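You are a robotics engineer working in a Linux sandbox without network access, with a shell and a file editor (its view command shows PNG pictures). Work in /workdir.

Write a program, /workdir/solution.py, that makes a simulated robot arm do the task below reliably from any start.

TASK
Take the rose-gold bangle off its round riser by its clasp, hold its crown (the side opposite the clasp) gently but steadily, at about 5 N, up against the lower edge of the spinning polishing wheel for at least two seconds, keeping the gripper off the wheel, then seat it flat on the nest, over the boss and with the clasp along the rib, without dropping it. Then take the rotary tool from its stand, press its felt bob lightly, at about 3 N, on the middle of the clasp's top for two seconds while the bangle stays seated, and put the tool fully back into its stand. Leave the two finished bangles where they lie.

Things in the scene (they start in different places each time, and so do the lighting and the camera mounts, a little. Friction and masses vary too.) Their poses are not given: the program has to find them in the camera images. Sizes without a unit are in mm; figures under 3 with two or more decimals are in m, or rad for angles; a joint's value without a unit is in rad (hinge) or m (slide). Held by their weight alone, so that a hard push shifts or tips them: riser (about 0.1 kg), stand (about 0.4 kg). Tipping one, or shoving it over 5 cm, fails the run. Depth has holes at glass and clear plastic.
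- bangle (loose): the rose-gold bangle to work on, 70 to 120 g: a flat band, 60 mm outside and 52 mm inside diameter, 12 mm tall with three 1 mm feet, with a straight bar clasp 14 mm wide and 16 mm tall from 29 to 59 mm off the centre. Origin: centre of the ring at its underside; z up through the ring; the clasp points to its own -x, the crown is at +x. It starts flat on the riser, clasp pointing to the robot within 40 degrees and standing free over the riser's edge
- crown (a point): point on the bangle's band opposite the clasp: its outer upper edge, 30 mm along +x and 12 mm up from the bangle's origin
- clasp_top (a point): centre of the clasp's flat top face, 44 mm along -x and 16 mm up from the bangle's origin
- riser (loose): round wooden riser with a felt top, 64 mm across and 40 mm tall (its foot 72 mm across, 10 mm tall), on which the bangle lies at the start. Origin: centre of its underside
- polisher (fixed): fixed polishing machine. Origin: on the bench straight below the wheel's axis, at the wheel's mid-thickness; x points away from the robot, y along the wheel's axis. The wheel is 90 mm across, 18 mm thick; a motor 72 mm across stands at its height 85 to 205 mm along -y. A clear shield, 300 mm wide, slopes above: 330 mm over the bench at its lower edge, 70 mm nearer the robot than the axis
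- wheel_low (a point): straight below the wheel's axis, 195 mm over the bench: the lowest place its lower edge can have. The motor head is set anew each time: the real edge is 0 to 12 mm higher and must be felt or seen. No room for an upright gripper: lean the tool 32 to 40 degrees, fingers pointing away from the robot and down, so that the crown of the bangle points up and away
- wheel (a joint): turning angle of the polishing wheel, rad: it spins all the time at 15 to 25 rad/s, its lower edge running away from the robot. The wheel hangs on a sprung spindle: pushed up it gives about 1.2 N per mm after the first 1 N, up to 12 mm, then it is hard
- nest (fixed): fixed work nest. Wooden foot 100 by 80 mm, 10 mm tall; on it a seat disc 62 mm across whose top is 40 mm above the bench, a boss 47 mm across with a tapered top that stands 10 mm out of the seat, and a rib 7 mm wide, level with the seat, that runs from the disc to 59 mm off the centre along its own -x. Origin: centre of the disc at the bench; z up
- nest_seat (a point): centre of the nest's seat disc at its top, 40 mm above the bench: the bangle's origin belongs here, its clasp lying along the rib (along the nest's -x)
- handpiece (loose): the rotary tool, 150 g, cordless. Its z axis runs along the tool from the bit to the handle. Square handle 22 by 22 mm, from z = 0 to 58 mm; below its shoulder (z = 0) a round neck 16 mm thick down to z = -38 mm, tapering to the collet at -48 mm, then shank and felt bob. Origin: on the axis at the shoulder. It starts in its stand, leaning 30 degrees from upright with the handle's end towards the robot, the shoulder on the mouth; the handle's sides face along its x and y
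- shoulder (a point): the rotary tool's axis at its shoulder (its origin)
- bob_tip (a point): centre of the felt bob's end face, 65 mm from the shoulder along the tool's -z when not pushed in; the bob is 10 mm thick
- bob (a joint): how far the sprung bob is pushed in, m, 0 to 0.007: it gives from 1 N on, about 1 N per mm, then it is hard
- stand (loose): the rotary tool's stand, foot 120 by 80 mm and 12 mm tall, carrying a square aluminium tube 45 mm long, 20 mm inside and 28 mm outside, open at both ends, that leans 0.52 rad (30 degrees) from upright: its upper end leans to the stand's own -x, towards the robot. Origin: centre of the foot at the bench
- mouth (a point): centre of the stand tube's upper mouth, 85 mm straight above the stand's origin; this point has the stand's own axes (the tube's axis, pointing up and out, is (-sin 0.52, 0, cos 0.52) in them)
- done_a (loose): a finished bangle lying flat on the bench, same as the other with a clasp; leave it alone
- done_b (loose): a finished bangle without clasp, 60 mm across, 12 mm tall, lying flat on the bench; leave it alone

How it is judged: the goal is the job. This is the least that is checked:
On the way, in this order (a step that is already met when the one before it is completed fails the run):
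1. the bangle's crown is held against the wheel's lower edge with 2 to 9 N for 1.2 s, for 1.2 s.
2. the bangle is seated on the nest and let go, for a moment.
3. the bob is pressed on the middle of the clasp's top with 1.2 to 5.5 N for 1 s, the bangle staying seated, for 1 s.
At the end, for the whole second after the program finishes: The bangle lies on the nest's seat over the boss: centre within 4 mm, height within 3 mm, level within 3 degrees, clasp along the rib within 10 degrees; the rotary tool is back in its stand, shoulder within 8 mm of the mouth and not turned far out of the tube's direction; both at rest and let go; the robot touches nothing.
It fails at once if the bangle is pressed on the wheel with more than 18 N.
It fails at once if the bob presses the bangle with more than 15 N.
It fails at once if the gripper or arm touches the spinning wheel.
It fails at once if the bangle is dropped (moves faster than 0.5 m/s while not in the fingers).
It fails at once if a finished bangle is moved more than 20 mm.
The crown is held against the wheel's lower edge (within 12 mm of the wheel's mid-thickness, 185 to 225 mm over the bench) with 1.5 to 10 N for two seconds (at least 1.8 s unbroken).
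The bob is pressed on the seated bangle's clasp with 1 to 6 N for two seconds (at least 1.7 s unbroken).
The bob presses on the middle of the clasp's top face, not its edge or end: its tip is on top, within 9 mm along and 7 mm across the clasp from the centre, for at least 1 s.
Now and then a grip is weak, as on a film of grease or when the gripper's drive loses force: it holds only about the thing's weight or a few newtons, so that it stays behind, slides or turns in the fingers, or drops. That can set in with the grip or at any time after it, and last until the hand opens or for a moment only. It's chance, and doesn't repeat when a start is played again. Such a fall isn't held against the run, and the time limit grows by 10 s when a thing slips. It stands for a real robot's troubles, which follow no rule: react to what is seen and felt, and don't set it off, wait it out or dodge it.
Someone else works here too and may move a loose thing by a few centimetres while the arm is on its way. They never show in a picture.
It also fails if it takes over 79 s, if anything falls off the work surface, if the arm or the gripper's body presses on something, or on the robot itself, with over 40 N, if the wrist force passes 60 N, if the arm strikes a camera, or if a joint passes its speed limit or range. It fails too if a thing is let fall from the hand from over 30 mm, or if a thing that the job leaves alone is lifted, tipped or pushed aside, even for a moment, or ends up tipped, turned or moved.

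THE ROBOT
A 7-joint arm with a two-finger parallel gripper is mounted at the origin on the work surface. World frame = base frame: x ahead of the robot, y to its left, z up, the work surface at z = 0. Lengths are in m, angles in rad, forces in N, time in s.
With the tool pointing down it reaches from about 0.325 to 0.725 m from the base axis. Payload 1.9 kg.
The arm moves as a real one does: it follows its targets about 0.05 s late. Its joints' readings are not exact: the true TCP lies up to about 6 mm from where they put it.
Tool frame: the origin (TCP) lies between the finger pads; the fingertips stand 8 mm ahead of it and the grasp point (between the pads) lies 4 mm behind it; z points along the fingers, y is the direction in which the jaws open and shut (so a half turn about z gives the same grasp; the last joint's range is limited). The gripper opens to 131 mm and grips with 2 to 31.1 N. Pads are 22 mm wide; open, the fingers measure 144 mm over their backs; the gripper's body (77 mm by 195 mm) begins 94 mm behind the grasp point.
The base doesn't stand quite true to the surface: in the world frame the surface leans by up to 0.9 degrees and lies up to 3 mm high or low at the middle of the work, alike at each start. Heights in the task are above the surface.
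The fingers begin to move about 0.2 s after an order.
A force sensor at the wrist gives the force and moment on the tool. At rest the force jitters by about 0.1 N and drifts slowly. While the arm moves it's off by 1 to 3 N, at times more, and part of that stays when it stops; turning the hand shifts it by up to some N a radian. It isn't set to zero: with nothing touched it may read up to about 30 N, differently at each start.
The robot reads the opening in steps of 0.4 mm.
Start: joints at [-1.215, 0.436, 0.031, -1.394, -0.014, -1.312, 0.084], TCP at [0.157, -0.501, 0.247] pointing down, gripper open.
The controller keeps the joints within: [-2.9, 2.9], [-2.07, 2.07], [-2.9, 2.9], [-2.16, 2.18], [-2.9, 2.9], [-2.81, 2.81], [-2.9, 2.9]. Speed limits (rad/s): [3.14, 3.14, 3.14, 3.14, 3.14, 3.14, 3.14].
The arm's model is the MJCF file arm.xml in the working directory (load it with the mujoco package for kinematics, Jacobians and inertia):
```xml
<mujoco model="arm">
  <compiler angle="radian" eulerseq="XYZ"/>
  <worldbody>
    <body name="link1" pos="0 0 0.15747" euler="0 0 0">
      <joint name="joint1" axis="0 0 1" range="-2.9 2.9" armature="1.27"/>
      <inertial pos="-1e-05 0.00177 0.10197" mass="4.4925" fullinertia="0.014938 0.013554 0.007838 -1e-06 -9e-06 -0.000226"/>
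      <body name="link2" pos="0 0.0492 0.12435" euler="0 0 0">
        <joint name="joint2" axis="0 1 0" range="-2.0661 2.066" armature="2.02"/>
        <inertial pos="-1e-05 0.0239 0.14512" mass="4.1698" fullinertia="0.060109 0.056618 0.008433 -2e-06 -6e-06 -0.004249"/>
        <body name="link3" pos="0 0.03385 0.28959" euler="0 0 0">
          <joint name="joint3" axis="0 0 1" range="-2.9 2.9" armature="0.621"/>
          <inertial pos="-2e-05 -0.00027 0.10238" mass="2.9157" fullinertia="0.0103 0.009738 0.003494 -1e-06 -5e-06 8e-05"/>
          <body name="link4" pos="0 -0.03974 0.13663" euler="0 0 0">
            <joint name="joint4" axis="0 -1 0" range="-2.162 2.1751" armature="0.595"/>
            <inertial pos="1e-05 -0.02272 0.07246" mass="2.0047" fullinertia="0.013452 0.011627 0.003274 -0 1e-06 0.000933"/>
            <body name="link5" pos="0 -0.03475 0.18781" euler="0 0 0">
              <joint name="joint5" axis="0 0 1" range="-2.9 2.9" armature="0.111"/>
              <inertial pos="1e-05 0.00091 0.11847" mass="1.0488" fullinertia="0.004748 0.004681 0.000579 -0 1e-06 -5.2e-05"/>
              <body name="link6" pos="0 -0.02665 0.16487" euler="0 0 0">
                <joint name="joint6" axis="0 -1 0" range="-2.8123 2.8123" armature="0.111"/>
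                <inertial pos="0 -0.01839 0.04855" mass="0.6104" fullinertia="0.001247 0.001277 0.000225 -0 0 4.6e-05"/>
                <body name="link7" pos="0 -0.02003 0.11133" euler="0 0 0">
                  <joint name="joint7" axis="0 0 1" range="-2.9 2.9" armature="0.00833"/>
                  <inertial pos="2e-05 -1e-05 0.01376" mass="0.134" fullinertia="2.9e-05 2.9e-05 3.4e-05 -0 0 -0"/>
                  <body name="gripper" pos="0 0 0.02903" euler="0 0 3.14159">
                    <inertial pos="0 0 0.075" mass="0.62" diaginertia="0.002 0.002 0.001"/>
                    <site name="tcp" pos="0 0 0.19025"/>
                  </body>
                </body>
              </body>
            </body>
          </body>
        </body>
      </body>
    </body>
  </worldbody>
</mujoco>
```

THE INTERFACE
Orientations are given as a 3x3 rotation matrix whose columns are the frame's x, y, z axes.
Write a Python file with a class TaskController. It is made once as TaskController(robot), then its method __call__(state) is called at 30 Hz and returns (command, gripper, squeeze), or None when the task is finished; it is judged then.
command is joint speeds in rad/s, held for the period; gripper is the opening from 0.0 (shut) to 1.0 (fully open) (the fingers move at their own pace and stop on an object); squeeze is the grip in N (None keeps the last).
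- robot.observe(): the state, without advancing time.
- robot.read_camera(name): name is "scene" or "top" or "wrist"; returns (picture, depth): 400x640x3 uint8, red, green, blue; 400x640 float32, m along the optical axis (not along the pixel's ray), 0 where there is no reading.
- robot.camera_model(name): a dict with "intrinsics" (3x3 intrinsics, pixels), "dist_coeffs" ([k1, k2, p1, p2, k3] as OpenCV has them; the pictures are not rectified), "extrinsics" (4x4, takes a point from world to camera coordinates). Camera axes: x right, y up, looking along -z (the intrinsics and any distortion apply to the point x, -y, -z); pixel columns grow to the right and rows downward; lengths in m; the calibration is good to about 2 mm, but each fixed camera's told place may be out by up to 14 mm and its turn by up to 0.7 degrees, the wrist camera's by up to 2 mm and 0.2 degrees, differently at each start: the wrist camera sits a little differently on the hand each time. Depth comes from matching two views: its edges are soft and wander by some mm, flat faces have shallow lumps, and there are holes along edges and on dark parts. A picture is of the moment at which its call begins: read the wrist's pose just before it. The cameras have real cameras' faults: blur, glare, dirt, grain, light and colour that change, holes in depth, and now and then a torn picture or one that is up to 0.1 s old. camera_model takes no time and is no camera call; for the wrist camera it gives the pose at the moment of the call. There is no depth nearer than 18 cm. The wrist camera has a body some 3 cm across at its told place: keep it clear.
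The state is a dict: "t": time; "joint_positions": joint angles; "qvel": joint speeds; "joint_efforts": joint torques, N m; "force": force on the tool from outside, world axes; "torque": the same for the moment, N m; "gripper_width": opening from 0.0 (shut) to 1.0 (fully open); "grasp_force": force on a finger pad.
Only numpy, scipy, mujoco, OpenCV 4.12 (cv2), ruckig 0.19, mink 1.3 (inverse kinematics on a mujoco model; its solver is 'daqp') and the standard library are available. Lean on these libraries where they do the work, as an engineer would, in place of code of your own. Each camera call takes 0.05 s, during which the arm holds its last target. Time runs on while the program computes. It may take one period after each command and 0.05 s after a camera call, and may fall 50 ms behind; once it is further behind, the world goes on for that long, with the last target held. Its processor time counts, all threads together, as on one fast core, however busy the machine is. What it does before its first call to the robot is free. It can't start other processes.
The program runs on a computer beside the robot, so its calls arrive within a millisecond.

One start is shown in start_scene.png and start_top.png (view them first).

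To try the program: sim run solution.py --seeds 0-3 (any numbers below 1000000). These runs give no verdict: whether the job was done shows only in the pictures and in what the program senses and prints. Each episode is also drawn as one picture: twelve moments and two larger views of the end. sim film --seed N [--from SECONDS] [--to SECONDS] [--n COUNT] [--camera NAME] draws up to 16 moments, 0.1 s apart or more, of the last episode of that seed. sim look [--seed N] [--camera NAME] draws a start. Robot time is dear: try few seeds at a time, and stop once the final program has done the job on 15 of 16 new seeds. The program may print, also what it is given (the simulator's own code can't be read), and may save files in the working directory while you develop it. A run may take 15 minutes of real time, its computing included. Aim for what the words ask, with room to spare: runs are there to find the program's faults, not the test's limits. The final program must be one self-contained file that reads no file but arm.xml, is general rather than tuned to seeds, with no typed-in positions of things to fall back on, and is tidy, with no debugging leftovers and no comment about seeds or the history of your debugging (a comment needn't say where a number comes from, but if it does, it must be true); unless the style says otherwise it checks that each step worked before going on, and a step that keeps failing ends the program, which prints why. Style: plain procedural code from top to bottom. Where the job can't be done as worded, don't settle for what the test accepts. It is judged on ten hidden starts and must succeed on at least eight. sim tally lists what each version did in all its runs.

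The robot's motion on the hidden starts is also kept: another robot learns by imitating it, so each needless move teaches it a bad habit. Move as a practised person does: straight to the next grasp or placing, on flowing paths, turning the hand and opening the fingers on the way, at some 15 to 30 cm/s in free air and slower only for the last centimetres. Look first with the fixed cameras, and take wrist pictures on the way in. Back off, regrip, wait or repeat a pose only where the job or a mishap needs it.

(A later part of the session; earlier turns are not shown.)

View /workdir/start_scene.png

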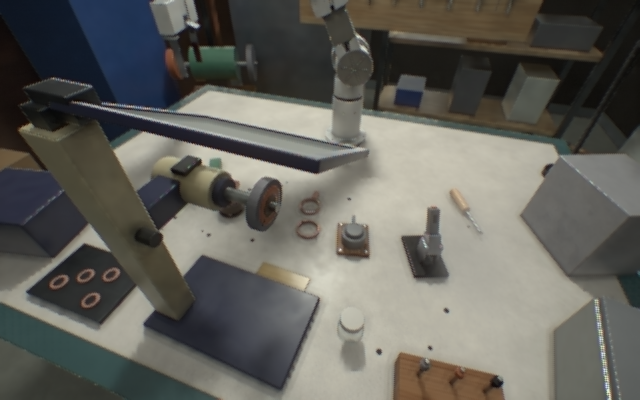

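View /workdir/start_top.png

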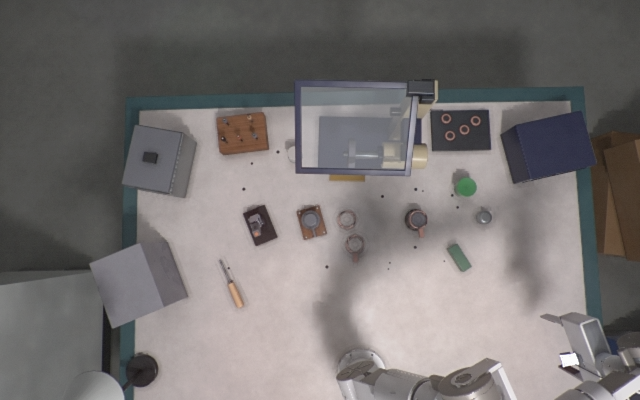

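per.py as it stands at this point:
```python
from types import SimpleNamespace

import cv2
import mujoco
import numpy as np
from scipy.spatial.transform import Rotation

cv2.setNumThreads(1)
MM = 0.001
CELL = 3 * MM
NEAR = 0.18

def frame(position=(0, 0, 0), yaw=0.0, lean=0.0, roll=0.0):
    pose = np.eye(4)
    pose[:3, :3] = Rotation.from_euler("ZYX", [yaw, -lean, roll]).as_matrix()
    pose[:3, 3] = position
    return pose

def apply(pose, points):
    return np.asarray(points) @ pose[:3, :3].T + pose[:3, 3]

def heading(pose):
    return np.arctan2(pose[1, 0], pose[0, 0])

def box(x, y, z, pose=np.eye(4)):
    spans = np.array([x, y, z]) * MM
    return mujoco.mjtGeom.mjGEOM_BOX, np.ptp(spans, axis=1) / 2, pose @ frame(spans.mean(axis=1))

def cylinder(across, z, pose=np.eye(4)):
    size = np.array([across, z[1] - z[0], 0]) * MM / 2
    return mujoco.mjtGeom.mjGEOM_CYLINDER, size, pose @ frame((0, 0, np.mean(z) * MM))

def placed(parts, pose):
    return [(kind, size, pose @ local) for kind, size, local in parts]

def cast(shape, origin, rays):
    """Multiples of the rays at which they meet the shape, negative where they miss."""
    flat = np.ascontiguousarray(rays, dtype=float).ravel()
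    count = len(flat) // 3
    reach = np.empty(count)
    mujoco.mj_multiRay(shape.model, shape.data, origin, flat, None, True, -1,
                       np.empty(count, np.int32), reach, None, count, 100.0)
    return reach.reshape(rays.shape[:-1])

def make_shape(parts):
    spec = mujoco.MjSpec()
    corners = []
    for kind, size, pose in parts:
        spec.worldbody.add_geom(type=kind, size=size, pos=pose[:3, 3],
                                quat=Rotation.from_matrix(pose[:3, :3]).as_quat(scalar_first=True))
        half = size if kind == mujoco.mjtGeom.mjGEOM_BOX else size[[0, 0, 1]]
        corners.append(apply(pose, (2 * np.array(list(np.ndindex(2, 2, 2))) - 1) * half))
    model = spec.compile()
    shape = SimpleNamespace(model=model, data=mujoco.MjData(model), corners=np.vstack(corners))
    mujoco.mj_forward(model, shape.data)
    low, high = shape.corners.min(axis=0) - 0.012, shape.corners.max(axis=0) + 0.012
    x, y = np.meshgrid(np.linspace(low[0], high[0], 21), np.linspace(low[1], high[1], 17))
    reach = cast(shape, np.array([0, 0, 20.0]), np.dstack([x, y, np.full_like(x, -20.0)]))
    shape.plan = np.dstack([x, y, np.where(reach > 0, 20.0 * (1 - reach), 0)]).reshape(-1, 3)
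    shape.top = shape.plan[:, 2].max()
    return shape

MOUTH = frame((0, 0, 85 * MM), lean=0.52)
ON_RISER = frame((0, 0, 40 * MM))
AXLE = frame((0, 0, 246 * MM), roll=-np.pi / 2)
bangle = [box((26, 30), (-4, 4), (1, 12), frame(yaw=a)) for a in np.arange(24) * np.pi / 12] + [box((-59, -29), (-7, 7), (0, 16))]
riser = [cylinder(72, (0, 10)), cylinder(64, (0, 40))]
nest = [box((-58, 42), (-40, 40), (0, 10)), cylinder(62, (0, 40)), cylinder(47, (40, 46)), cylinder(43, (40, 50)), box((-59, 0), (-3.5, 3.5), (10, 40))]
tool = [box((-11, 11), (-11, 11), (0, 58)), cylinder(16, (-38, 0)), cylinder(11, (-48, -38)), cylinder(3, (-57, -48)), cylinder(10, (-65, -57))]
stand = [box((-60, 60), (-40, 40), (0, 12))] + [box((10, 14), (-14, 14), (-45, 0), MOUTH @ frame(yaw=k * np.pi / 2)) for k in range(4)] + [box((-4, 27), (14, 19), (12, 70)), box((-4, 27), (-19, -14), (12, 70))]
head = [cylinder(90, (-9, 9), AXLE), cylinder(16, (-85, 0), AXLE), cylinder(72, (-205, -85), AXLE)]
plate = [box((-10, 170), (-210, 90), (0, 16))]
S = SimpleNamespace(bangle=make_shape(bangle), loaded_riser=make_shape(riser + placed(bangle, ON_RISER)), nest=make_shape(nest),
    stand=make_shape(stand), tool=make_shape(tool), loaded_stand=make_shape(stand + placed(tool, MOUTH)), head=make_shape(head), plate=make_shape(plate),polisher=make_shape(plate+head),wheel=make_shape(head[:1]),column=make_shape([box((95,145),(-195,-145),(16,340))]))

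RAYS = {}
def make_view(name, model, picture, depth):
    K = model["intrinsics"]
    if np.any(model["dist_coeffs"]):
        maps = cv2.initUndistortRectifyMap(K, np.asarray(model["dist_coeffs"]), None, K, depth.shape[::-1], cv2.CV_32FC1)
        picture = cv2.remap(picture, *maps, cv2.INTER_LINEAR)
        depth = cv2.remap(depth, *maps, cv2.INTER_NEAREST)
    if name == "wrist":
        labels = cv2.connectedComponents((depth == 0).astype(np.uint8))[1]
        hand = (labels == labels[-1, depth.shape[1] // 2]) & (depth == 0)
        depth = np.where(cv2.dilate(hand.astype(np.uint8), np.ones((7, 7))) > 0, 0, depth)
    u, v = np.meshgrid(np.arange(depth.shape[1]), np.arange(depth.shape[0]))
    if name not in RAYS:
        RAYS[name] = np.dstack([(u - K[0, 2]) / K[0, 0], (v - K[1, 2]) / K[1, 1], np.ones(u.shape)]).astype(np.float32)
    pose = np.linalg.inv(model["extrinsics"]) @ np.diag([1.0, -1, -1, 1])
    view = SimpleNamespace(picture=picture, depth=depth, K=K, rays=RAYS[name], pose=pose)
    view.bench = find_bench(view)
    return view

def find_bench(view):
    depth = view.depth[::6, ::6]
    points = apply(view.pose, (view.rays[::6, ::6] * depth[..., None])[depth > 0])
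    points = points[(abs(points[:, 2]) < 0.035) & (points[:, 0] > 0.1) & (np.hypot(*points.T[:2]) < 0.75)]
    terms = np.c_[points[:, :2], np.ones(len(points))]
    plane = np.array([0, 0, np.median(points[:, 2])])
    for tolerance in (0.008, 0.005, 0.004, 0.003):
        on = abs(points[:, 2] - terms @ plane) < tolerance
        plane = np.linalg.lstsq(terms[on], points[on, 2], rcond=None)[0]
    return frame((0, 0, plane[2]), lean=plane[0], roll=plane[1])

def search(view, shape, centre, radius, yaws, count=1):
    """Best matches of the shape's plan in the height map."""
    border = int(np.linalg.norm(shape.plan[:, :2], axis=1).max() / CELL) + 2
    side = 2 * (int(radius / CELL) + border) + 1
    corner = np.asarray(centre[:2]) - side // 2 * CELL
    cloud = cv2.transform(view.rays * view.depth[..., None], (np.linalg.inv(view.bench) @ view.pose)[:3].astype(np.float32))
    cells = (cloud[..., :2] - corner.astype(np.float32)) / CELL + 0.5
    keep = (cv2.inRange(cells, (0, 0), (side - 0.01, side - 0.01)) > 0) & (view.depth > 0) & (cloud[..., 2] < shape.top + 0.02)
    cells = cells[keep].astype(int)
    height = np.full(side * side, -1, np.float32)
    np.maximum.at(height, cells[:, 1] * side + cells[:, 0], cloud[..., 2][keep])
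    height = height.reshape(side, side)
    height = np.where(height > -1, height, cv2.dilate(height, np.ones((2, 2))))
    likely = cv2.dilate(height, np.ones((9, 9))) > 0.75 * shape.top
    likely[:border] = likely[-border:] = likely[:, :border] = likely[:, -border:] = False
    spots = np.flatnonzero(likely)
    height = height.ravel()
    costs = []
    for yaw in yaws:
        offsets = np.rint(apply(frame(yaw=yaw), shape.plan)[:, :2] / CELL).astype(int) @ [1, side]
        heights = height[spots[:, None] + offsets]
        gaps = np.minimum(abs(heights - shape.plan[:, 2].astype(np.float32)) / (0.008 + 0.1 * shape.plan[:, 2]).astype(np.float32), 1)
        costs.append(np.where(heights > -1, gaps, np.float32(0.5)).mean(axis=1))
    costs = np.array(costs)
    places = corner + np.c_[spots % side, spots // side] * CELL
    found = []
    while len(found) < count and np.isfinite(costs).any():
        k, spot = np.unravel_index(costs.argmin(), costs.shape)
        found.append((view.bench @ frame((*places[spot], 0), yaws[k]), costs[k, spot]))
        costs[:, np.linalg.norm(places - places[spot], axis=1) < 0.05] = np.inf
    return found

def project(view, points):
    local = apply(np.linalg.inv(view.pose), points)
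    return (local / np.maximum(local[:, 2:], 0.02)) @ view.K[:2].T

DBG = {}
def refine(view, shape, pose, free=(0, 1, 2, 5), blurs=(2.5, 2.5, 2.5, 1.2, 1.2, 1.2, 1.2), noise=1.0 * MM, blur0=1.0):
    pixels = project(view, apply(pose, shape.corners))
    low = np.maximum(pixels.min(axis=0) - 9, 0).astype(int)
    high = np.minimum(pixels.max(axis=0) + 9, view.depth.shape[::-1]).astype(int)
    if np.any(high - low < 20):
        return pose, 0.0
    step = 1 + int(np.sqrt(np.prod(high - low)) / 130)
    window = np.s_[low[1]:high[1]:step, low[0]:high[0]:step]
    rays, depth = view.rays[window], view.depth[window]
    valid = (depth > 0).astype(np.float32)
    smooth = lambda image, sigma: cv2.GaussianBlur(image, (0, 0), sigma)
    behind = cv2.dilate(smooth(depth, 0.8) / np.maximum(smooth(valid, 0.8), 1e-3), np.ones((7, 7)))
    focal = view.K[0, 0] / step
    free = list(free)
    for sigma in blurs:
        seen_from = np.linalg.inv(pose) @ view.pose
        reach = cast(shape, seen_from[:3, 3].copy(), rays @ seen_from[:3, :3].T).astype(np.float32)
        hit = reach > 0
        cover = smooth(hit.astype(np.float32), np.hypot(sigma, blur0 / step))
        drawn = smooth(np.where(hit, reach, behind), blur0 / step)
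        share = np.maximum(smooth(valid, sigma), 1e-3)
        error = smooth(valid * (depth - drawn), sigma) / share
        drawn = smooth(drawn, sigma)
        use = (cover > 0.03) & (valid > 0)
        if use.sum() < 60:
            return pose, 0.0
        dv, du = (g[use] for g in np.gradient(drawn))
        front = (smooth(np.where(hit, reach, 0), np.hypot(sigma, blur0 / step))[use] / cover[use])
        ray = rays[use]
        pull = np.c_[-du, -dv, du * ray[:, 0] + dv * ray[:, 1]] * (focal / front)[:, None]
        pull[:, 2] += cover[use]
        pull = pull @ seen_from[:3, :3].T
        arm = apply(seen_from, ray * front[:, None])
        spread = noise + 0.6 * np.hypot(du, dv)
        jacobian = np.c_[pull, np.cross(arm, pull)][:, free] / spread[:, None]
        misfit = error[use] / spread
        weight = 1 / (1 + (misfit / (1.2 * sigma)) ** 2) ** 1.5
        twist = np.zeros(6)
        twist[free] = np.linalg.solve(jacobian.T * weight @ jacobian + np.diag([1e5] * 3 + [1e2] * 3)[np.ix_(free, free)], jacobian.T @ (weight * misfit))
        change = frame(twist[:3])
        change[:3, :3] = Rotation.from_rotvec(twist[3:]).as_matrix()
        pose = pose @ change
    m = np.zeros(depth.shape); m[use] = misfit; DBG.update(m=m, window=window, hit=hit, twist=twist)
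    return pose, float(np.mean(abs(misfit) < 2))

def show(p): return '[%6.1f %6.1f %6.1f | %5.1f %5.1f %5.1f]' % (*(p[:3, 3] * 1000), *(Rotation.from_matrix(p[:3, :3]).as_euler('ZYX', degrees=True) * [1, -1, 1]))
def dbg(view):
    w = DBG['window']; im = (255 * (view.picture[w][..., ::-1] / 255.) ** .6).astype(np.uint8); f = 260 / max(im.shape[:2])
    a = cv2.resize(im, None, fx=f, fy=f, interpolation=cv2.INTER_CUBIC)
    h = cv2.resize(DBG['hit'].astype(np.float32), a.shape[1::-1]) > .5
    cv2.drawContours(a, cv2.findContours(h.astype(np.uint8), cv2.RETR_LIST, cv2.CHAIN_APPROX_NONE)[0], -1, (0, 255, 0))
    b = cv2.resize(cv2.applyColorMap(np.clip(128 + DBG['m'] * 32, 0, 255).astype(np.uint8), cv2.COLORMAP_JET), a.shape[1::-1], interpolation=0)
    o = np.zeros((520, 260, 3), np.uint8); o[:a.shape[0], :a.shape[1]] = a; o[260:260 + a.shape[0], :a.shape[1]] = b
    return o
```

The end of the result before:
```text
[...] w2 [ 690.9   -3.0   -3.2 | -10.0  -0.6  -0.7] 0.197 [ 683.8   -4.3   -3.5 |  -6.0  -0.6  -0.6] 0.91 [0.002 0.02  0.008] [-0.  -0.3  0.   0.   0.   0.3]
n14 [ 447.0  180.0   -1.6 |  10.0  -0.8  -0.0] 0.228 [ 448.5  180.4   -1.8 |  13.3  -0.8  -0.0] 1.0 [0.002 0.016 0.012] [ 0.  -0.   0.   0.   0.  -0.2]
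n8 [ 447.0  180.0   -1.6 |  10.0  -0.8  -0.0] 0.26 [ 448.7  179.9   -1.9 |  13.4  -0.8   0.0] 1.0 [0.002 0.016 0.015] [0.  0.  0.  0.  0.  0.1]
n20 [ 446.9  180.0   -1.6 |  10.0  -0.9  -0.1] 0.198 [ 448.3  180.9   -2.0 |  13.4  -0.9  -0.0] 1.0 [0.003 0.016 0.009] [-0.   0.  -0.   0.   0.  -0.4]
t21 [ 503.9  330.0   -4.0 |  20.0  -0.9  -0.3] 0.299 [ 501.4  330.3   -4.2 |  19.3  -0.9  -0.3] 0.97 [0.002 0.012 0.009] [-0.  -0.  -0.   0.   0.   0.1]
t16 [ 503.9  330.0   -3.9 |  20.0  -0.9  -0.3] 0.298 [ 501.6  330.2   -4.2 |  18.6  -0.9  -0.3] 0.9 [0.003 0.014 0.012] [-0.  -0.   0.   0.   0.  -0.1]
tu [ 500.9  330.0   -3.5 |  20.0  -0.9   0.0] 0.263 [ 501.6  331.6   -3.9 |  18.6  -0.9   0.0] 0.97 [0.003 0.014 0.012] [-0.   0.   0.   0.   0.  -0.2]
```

```bash
cd /workdir; cat > v.py <<'E'
from per import *
import pickle,time
Y=np.radians(np.arange(-20,21,5))
rows=[]
for i in range(6):
    g=pickle.load(open(f'data/g{i}.pkl','rb'));r=[]
    v=make_view('scene',*g['scene'][0])
    p0=search(v,S.polisher,(.55,0),.5,Y)[0][0];p=p0;B=(4,4,4,2.5,2.5,2.5,1.2,1.2,1.2,1.2)
    for k in range(3):p,sc=refine(v,S.plate,p,blurs=B,noise=.002,blur0=1.5)
    r.append(dbg(v));print(show(p0),show(p),sc)
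    for n in('head','wheel','column'):
        q=p0.copy();q[:3,:3]=p[:3,:3]
        for k in range(3):q,sc=refine(v,getattr(S,n),q,free=(0,1,2) if n!='column' else (0,1),blurs=B,noise=.002,blur0=1.5)
        print('   ',n,show(np.linalg.inv(p)@q),sc);r.append(dbg(v))
    rows.append(np.hstack(r))
cv2.imwrite('pics/a.png',np.vstack([np.hstack(rows[i:i+2]) for i in (0,2,4)]))
E
OMP_NUM_THREADS=1 python v.py
```

View /workdir/pics/a.png

```text
[ 661.0   -3.0  -12.7 |  -5.0  -0.5   0.1] [ 588.2  -57.3  -12.3 |  20.3  -0.4   0.4] 0.620744259699129
    head [  38.2   35.4   -3.9 |  -0.0  -0.0   0.0] 0.3685527328714396
    wheel [  74.5   22.1    0.8 |  -0.0  -0.0   0.0] 0.4913169319826339
    column [   1.9   -3.9    0.1 |  -0.0  -0.0   0.0] 0.7955112219451371
[ 679.0   45.0   -9.8 |   5.0  -0.4  -0.1] [ 668.3   42.9   -9.6 |  10.0  -0.4  -0.0] 0.8213250517598344
    head [  -1.6   -6.7   -2.4 |   0.0  -0.0   0.0] 0.7494929006085193
    wheel [   6.4   -9.2   -2.9 |   0.0  -0.0   0.0] 0.8882175226586103
    column [   0.8   -6.1   -0.1 |   0.0  -0.0   0.0] 0.8248155233670402
[ 661.0   -6.0   -6.3 |   0.0  -0.3  -0.7] [ 612.5   -8.3   -6.6 |   5.0  -0.4  -0.6] 0.688727042431919
    head [  35.1  -13.1   -4.5 |  -0.0  -0.0  -0.0] 0.6756855575868373
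    wheel [  41.4  -13.7   -4.0 |  -0.0  -0.0  -0.0] 0.9125081011017498
    column [  37.0  -10.9    0.7 |  -0.0  -0.0  -0.0] 0.8401073619631901
[ 672.9  -15.0    2.2 |  -5.0  -0.9  -0.0] [ 622.6  -44.8    2.9 |  14.0  -0.9   0.3] 0.7466706126072803
    head [  42.1    6.2   -3.7 |   0.0  -0.0   0.0] 0.3614864864864865
    wheel [  58.1    5.7  -18.4 |   0.0  -0.0   0.0] 0.2932636469221835
    column [ -12.9  -12.5    0.1 |   0.0  -0.0   0.0] 0.7680392897619948
[ 687.9    9.0    6.9 |  -5.0  -0.8  -0.5] [ 623.1   -7.8    7.4 |   9.4  -0.9  -0.3] 0.6515026192445548
    head [  54.1   -0.2   -4.9 |  -0.0  -0.0   0.0] 0.4558189655172414
    wheel [  63.5   -3.6   -1.8 |  -0.0  -0.0   0.0] 0.4715530497180933
    column [  19.8  -15.5    0.7 |  -0.0  -0.0   0.0] 0.8218760582458516
[ 687.9   30.0    3.6 |  -0.0  -0.8  -0.7] [ 604.2   32.0    3.6 |   0.8  -0.8  -0.7] 0.5418364149169539
    head [  79.0  -10.0   -7.0 |  -0.0  -0.0   0.0] 0.7272727272727273
    wheel [  83.5  -11.5   -6.3 |  -0.0  -0.0   0.0] 0.8182819383259912
    column [  78.7   -7.0    1.2 |  -0.0  -0.0   0.0] 0.8235086480762442
```

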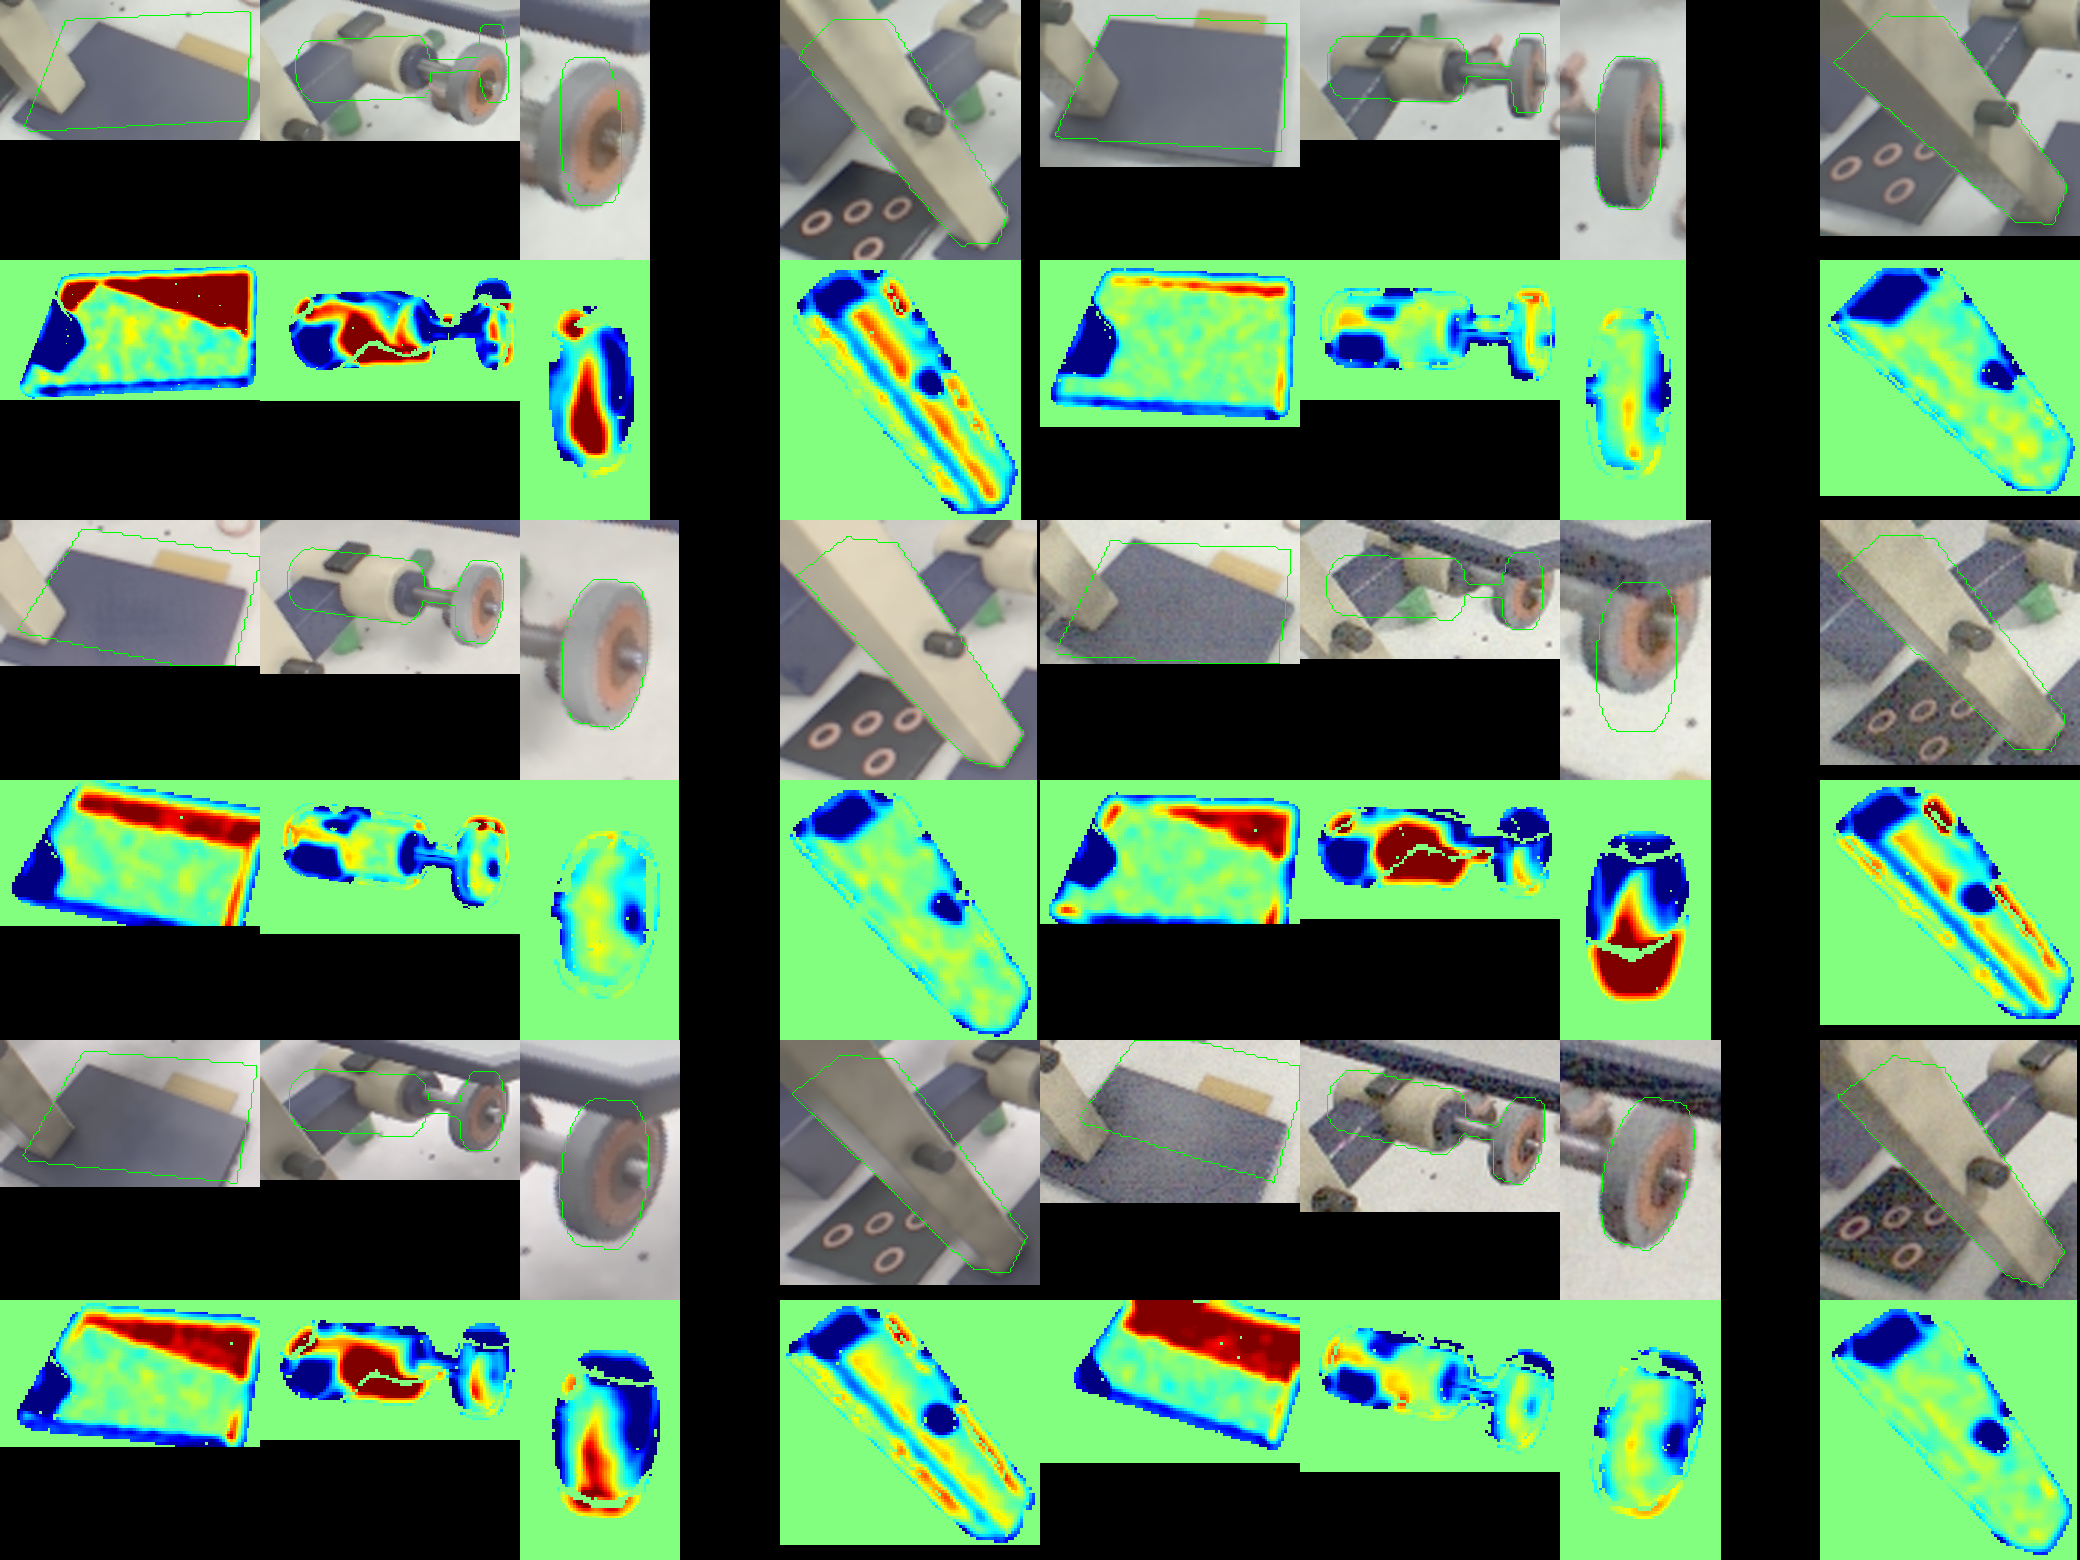

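```bash
cd /workdir; python - <<'E'
s=open('per.py').read()
s=s.replace('''    focal = view.K''','''    over_bench = np.linalg.inv(view.bench) @ view.pose
    behind = np.minimum(behind, over_bench[2, 3] / np.maximum(-rays @ over_bench[2, :3], 0.01)).astype(np.float32)
    focal = view.K''')
open('per.py','w').write(s)
E
OMP_NUM_THREADS=1 python v.py
```

```text
[ 661.0   -3.0  -12.7 |  -5.0  -0.5   0.1] [ 666.0    1.7  -12.9 |  -5.6  -0.5   0.1] 0.9298294660329885
    head [ -10.7  -10.2    2.3 |  -0.0  -0.0   0.0] 0.7419543592744295
    wheel [ -10.2  -10.6    2.2 |  -0.0  -0.0   0.0] 0.9327868852459016
    column [  -4.4   -1.1    0.2 |  -0.0  -0.0   0.0] 0.8410004466279589
[ 679.0   45.0   -9.8 |   5.0  -0.4  -0.1] [ 684.2   47.8  -10.0 |   6.2  -0.4  -0.1] 0.9125049940071913
    head [  -9.3  -10.3   -2.4 |   0.0  -0.0  -0.0] 0.7898185483870968
    wheel [  -9.3  -11.3   -2.7 |   0.0  -0.0  -0.0] 0.9382436260623229
    column [  -4.1   -0.9    0.2 |   0.0  -0.0  -0.0] 0.8172043010752689
[ 661.0   -6.0   -6.3 |   0.0  -0.3  -0.7] [ 664.8   -8.0   -6.7 |   1.3  -0.3  -0.7] 0.9193806727175654
    head [  -9.4   -9.4   -4.4 |  -0.0  -0.0  -0.0] 0.7455117527299648
    wheel [  -9.4   -9.7   -4.3 |  -0.0  -0.0  -0.0] 0.9419315403422983
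    column [  -3.9    0.3    0.5 |  -0.0  -0.0  -0.0] 0.8368380062305296
[ 672.9  -15.0    2.2 |  -5.0  -0.9  -0.0] [ 678.7  -13.6    1.9 |  -7.0  -0.9  -0.1] 0.9311330561330561
    head [  -2.7   -9.0    2.2 |  -0.0  -0.0  -0.0] 0.4667472793228537
    wheel [  -9.7   -9.2    5.1 |  -0.0  -0.0  -0.0] 0.6285848613070052
    column [  -4.1   -0.7    0.2 |  -0.0  -0.0  -0.0] 0.8221670802315963
[ 687.9    9.0    6.9 |  -5.0  -0.8  -0.5] [ 694.3   11.9    6.2 |  -5.6  -0.8  -0.5] 0.9322232645403377
    head [  -8.6   -9.0    0.5 |   0.0  -0.0  -0.0] 0.6680424528301887
    wheel [  -9.1   -9.8    0.4 |   0.0  -0.0  -0.0] 0.7867647058823529
    column [  -4.7    0.2    0.6 |   0.0  -0.0  -0.0] 0.8379360465116279
[ 687.9   30.0    3.6 |  -0.0  -0.8  -0.7] [ 697.9   32.4    2.6 |  -2.8  -0.7  -0.8] 0.9235294117647059
    head [  -9.0   -9.6   -6.2 |   0.0  -0.0   0.0] 0.7578263437684584
    wheel [  -9.5  -10.6   -6.4 |   0.0  -0.0   0.0] 0.8746722600943891
    column [  -4.1    0.6    0.9 |   0.0  -0.0   0.0] 0.8235294117647058
```

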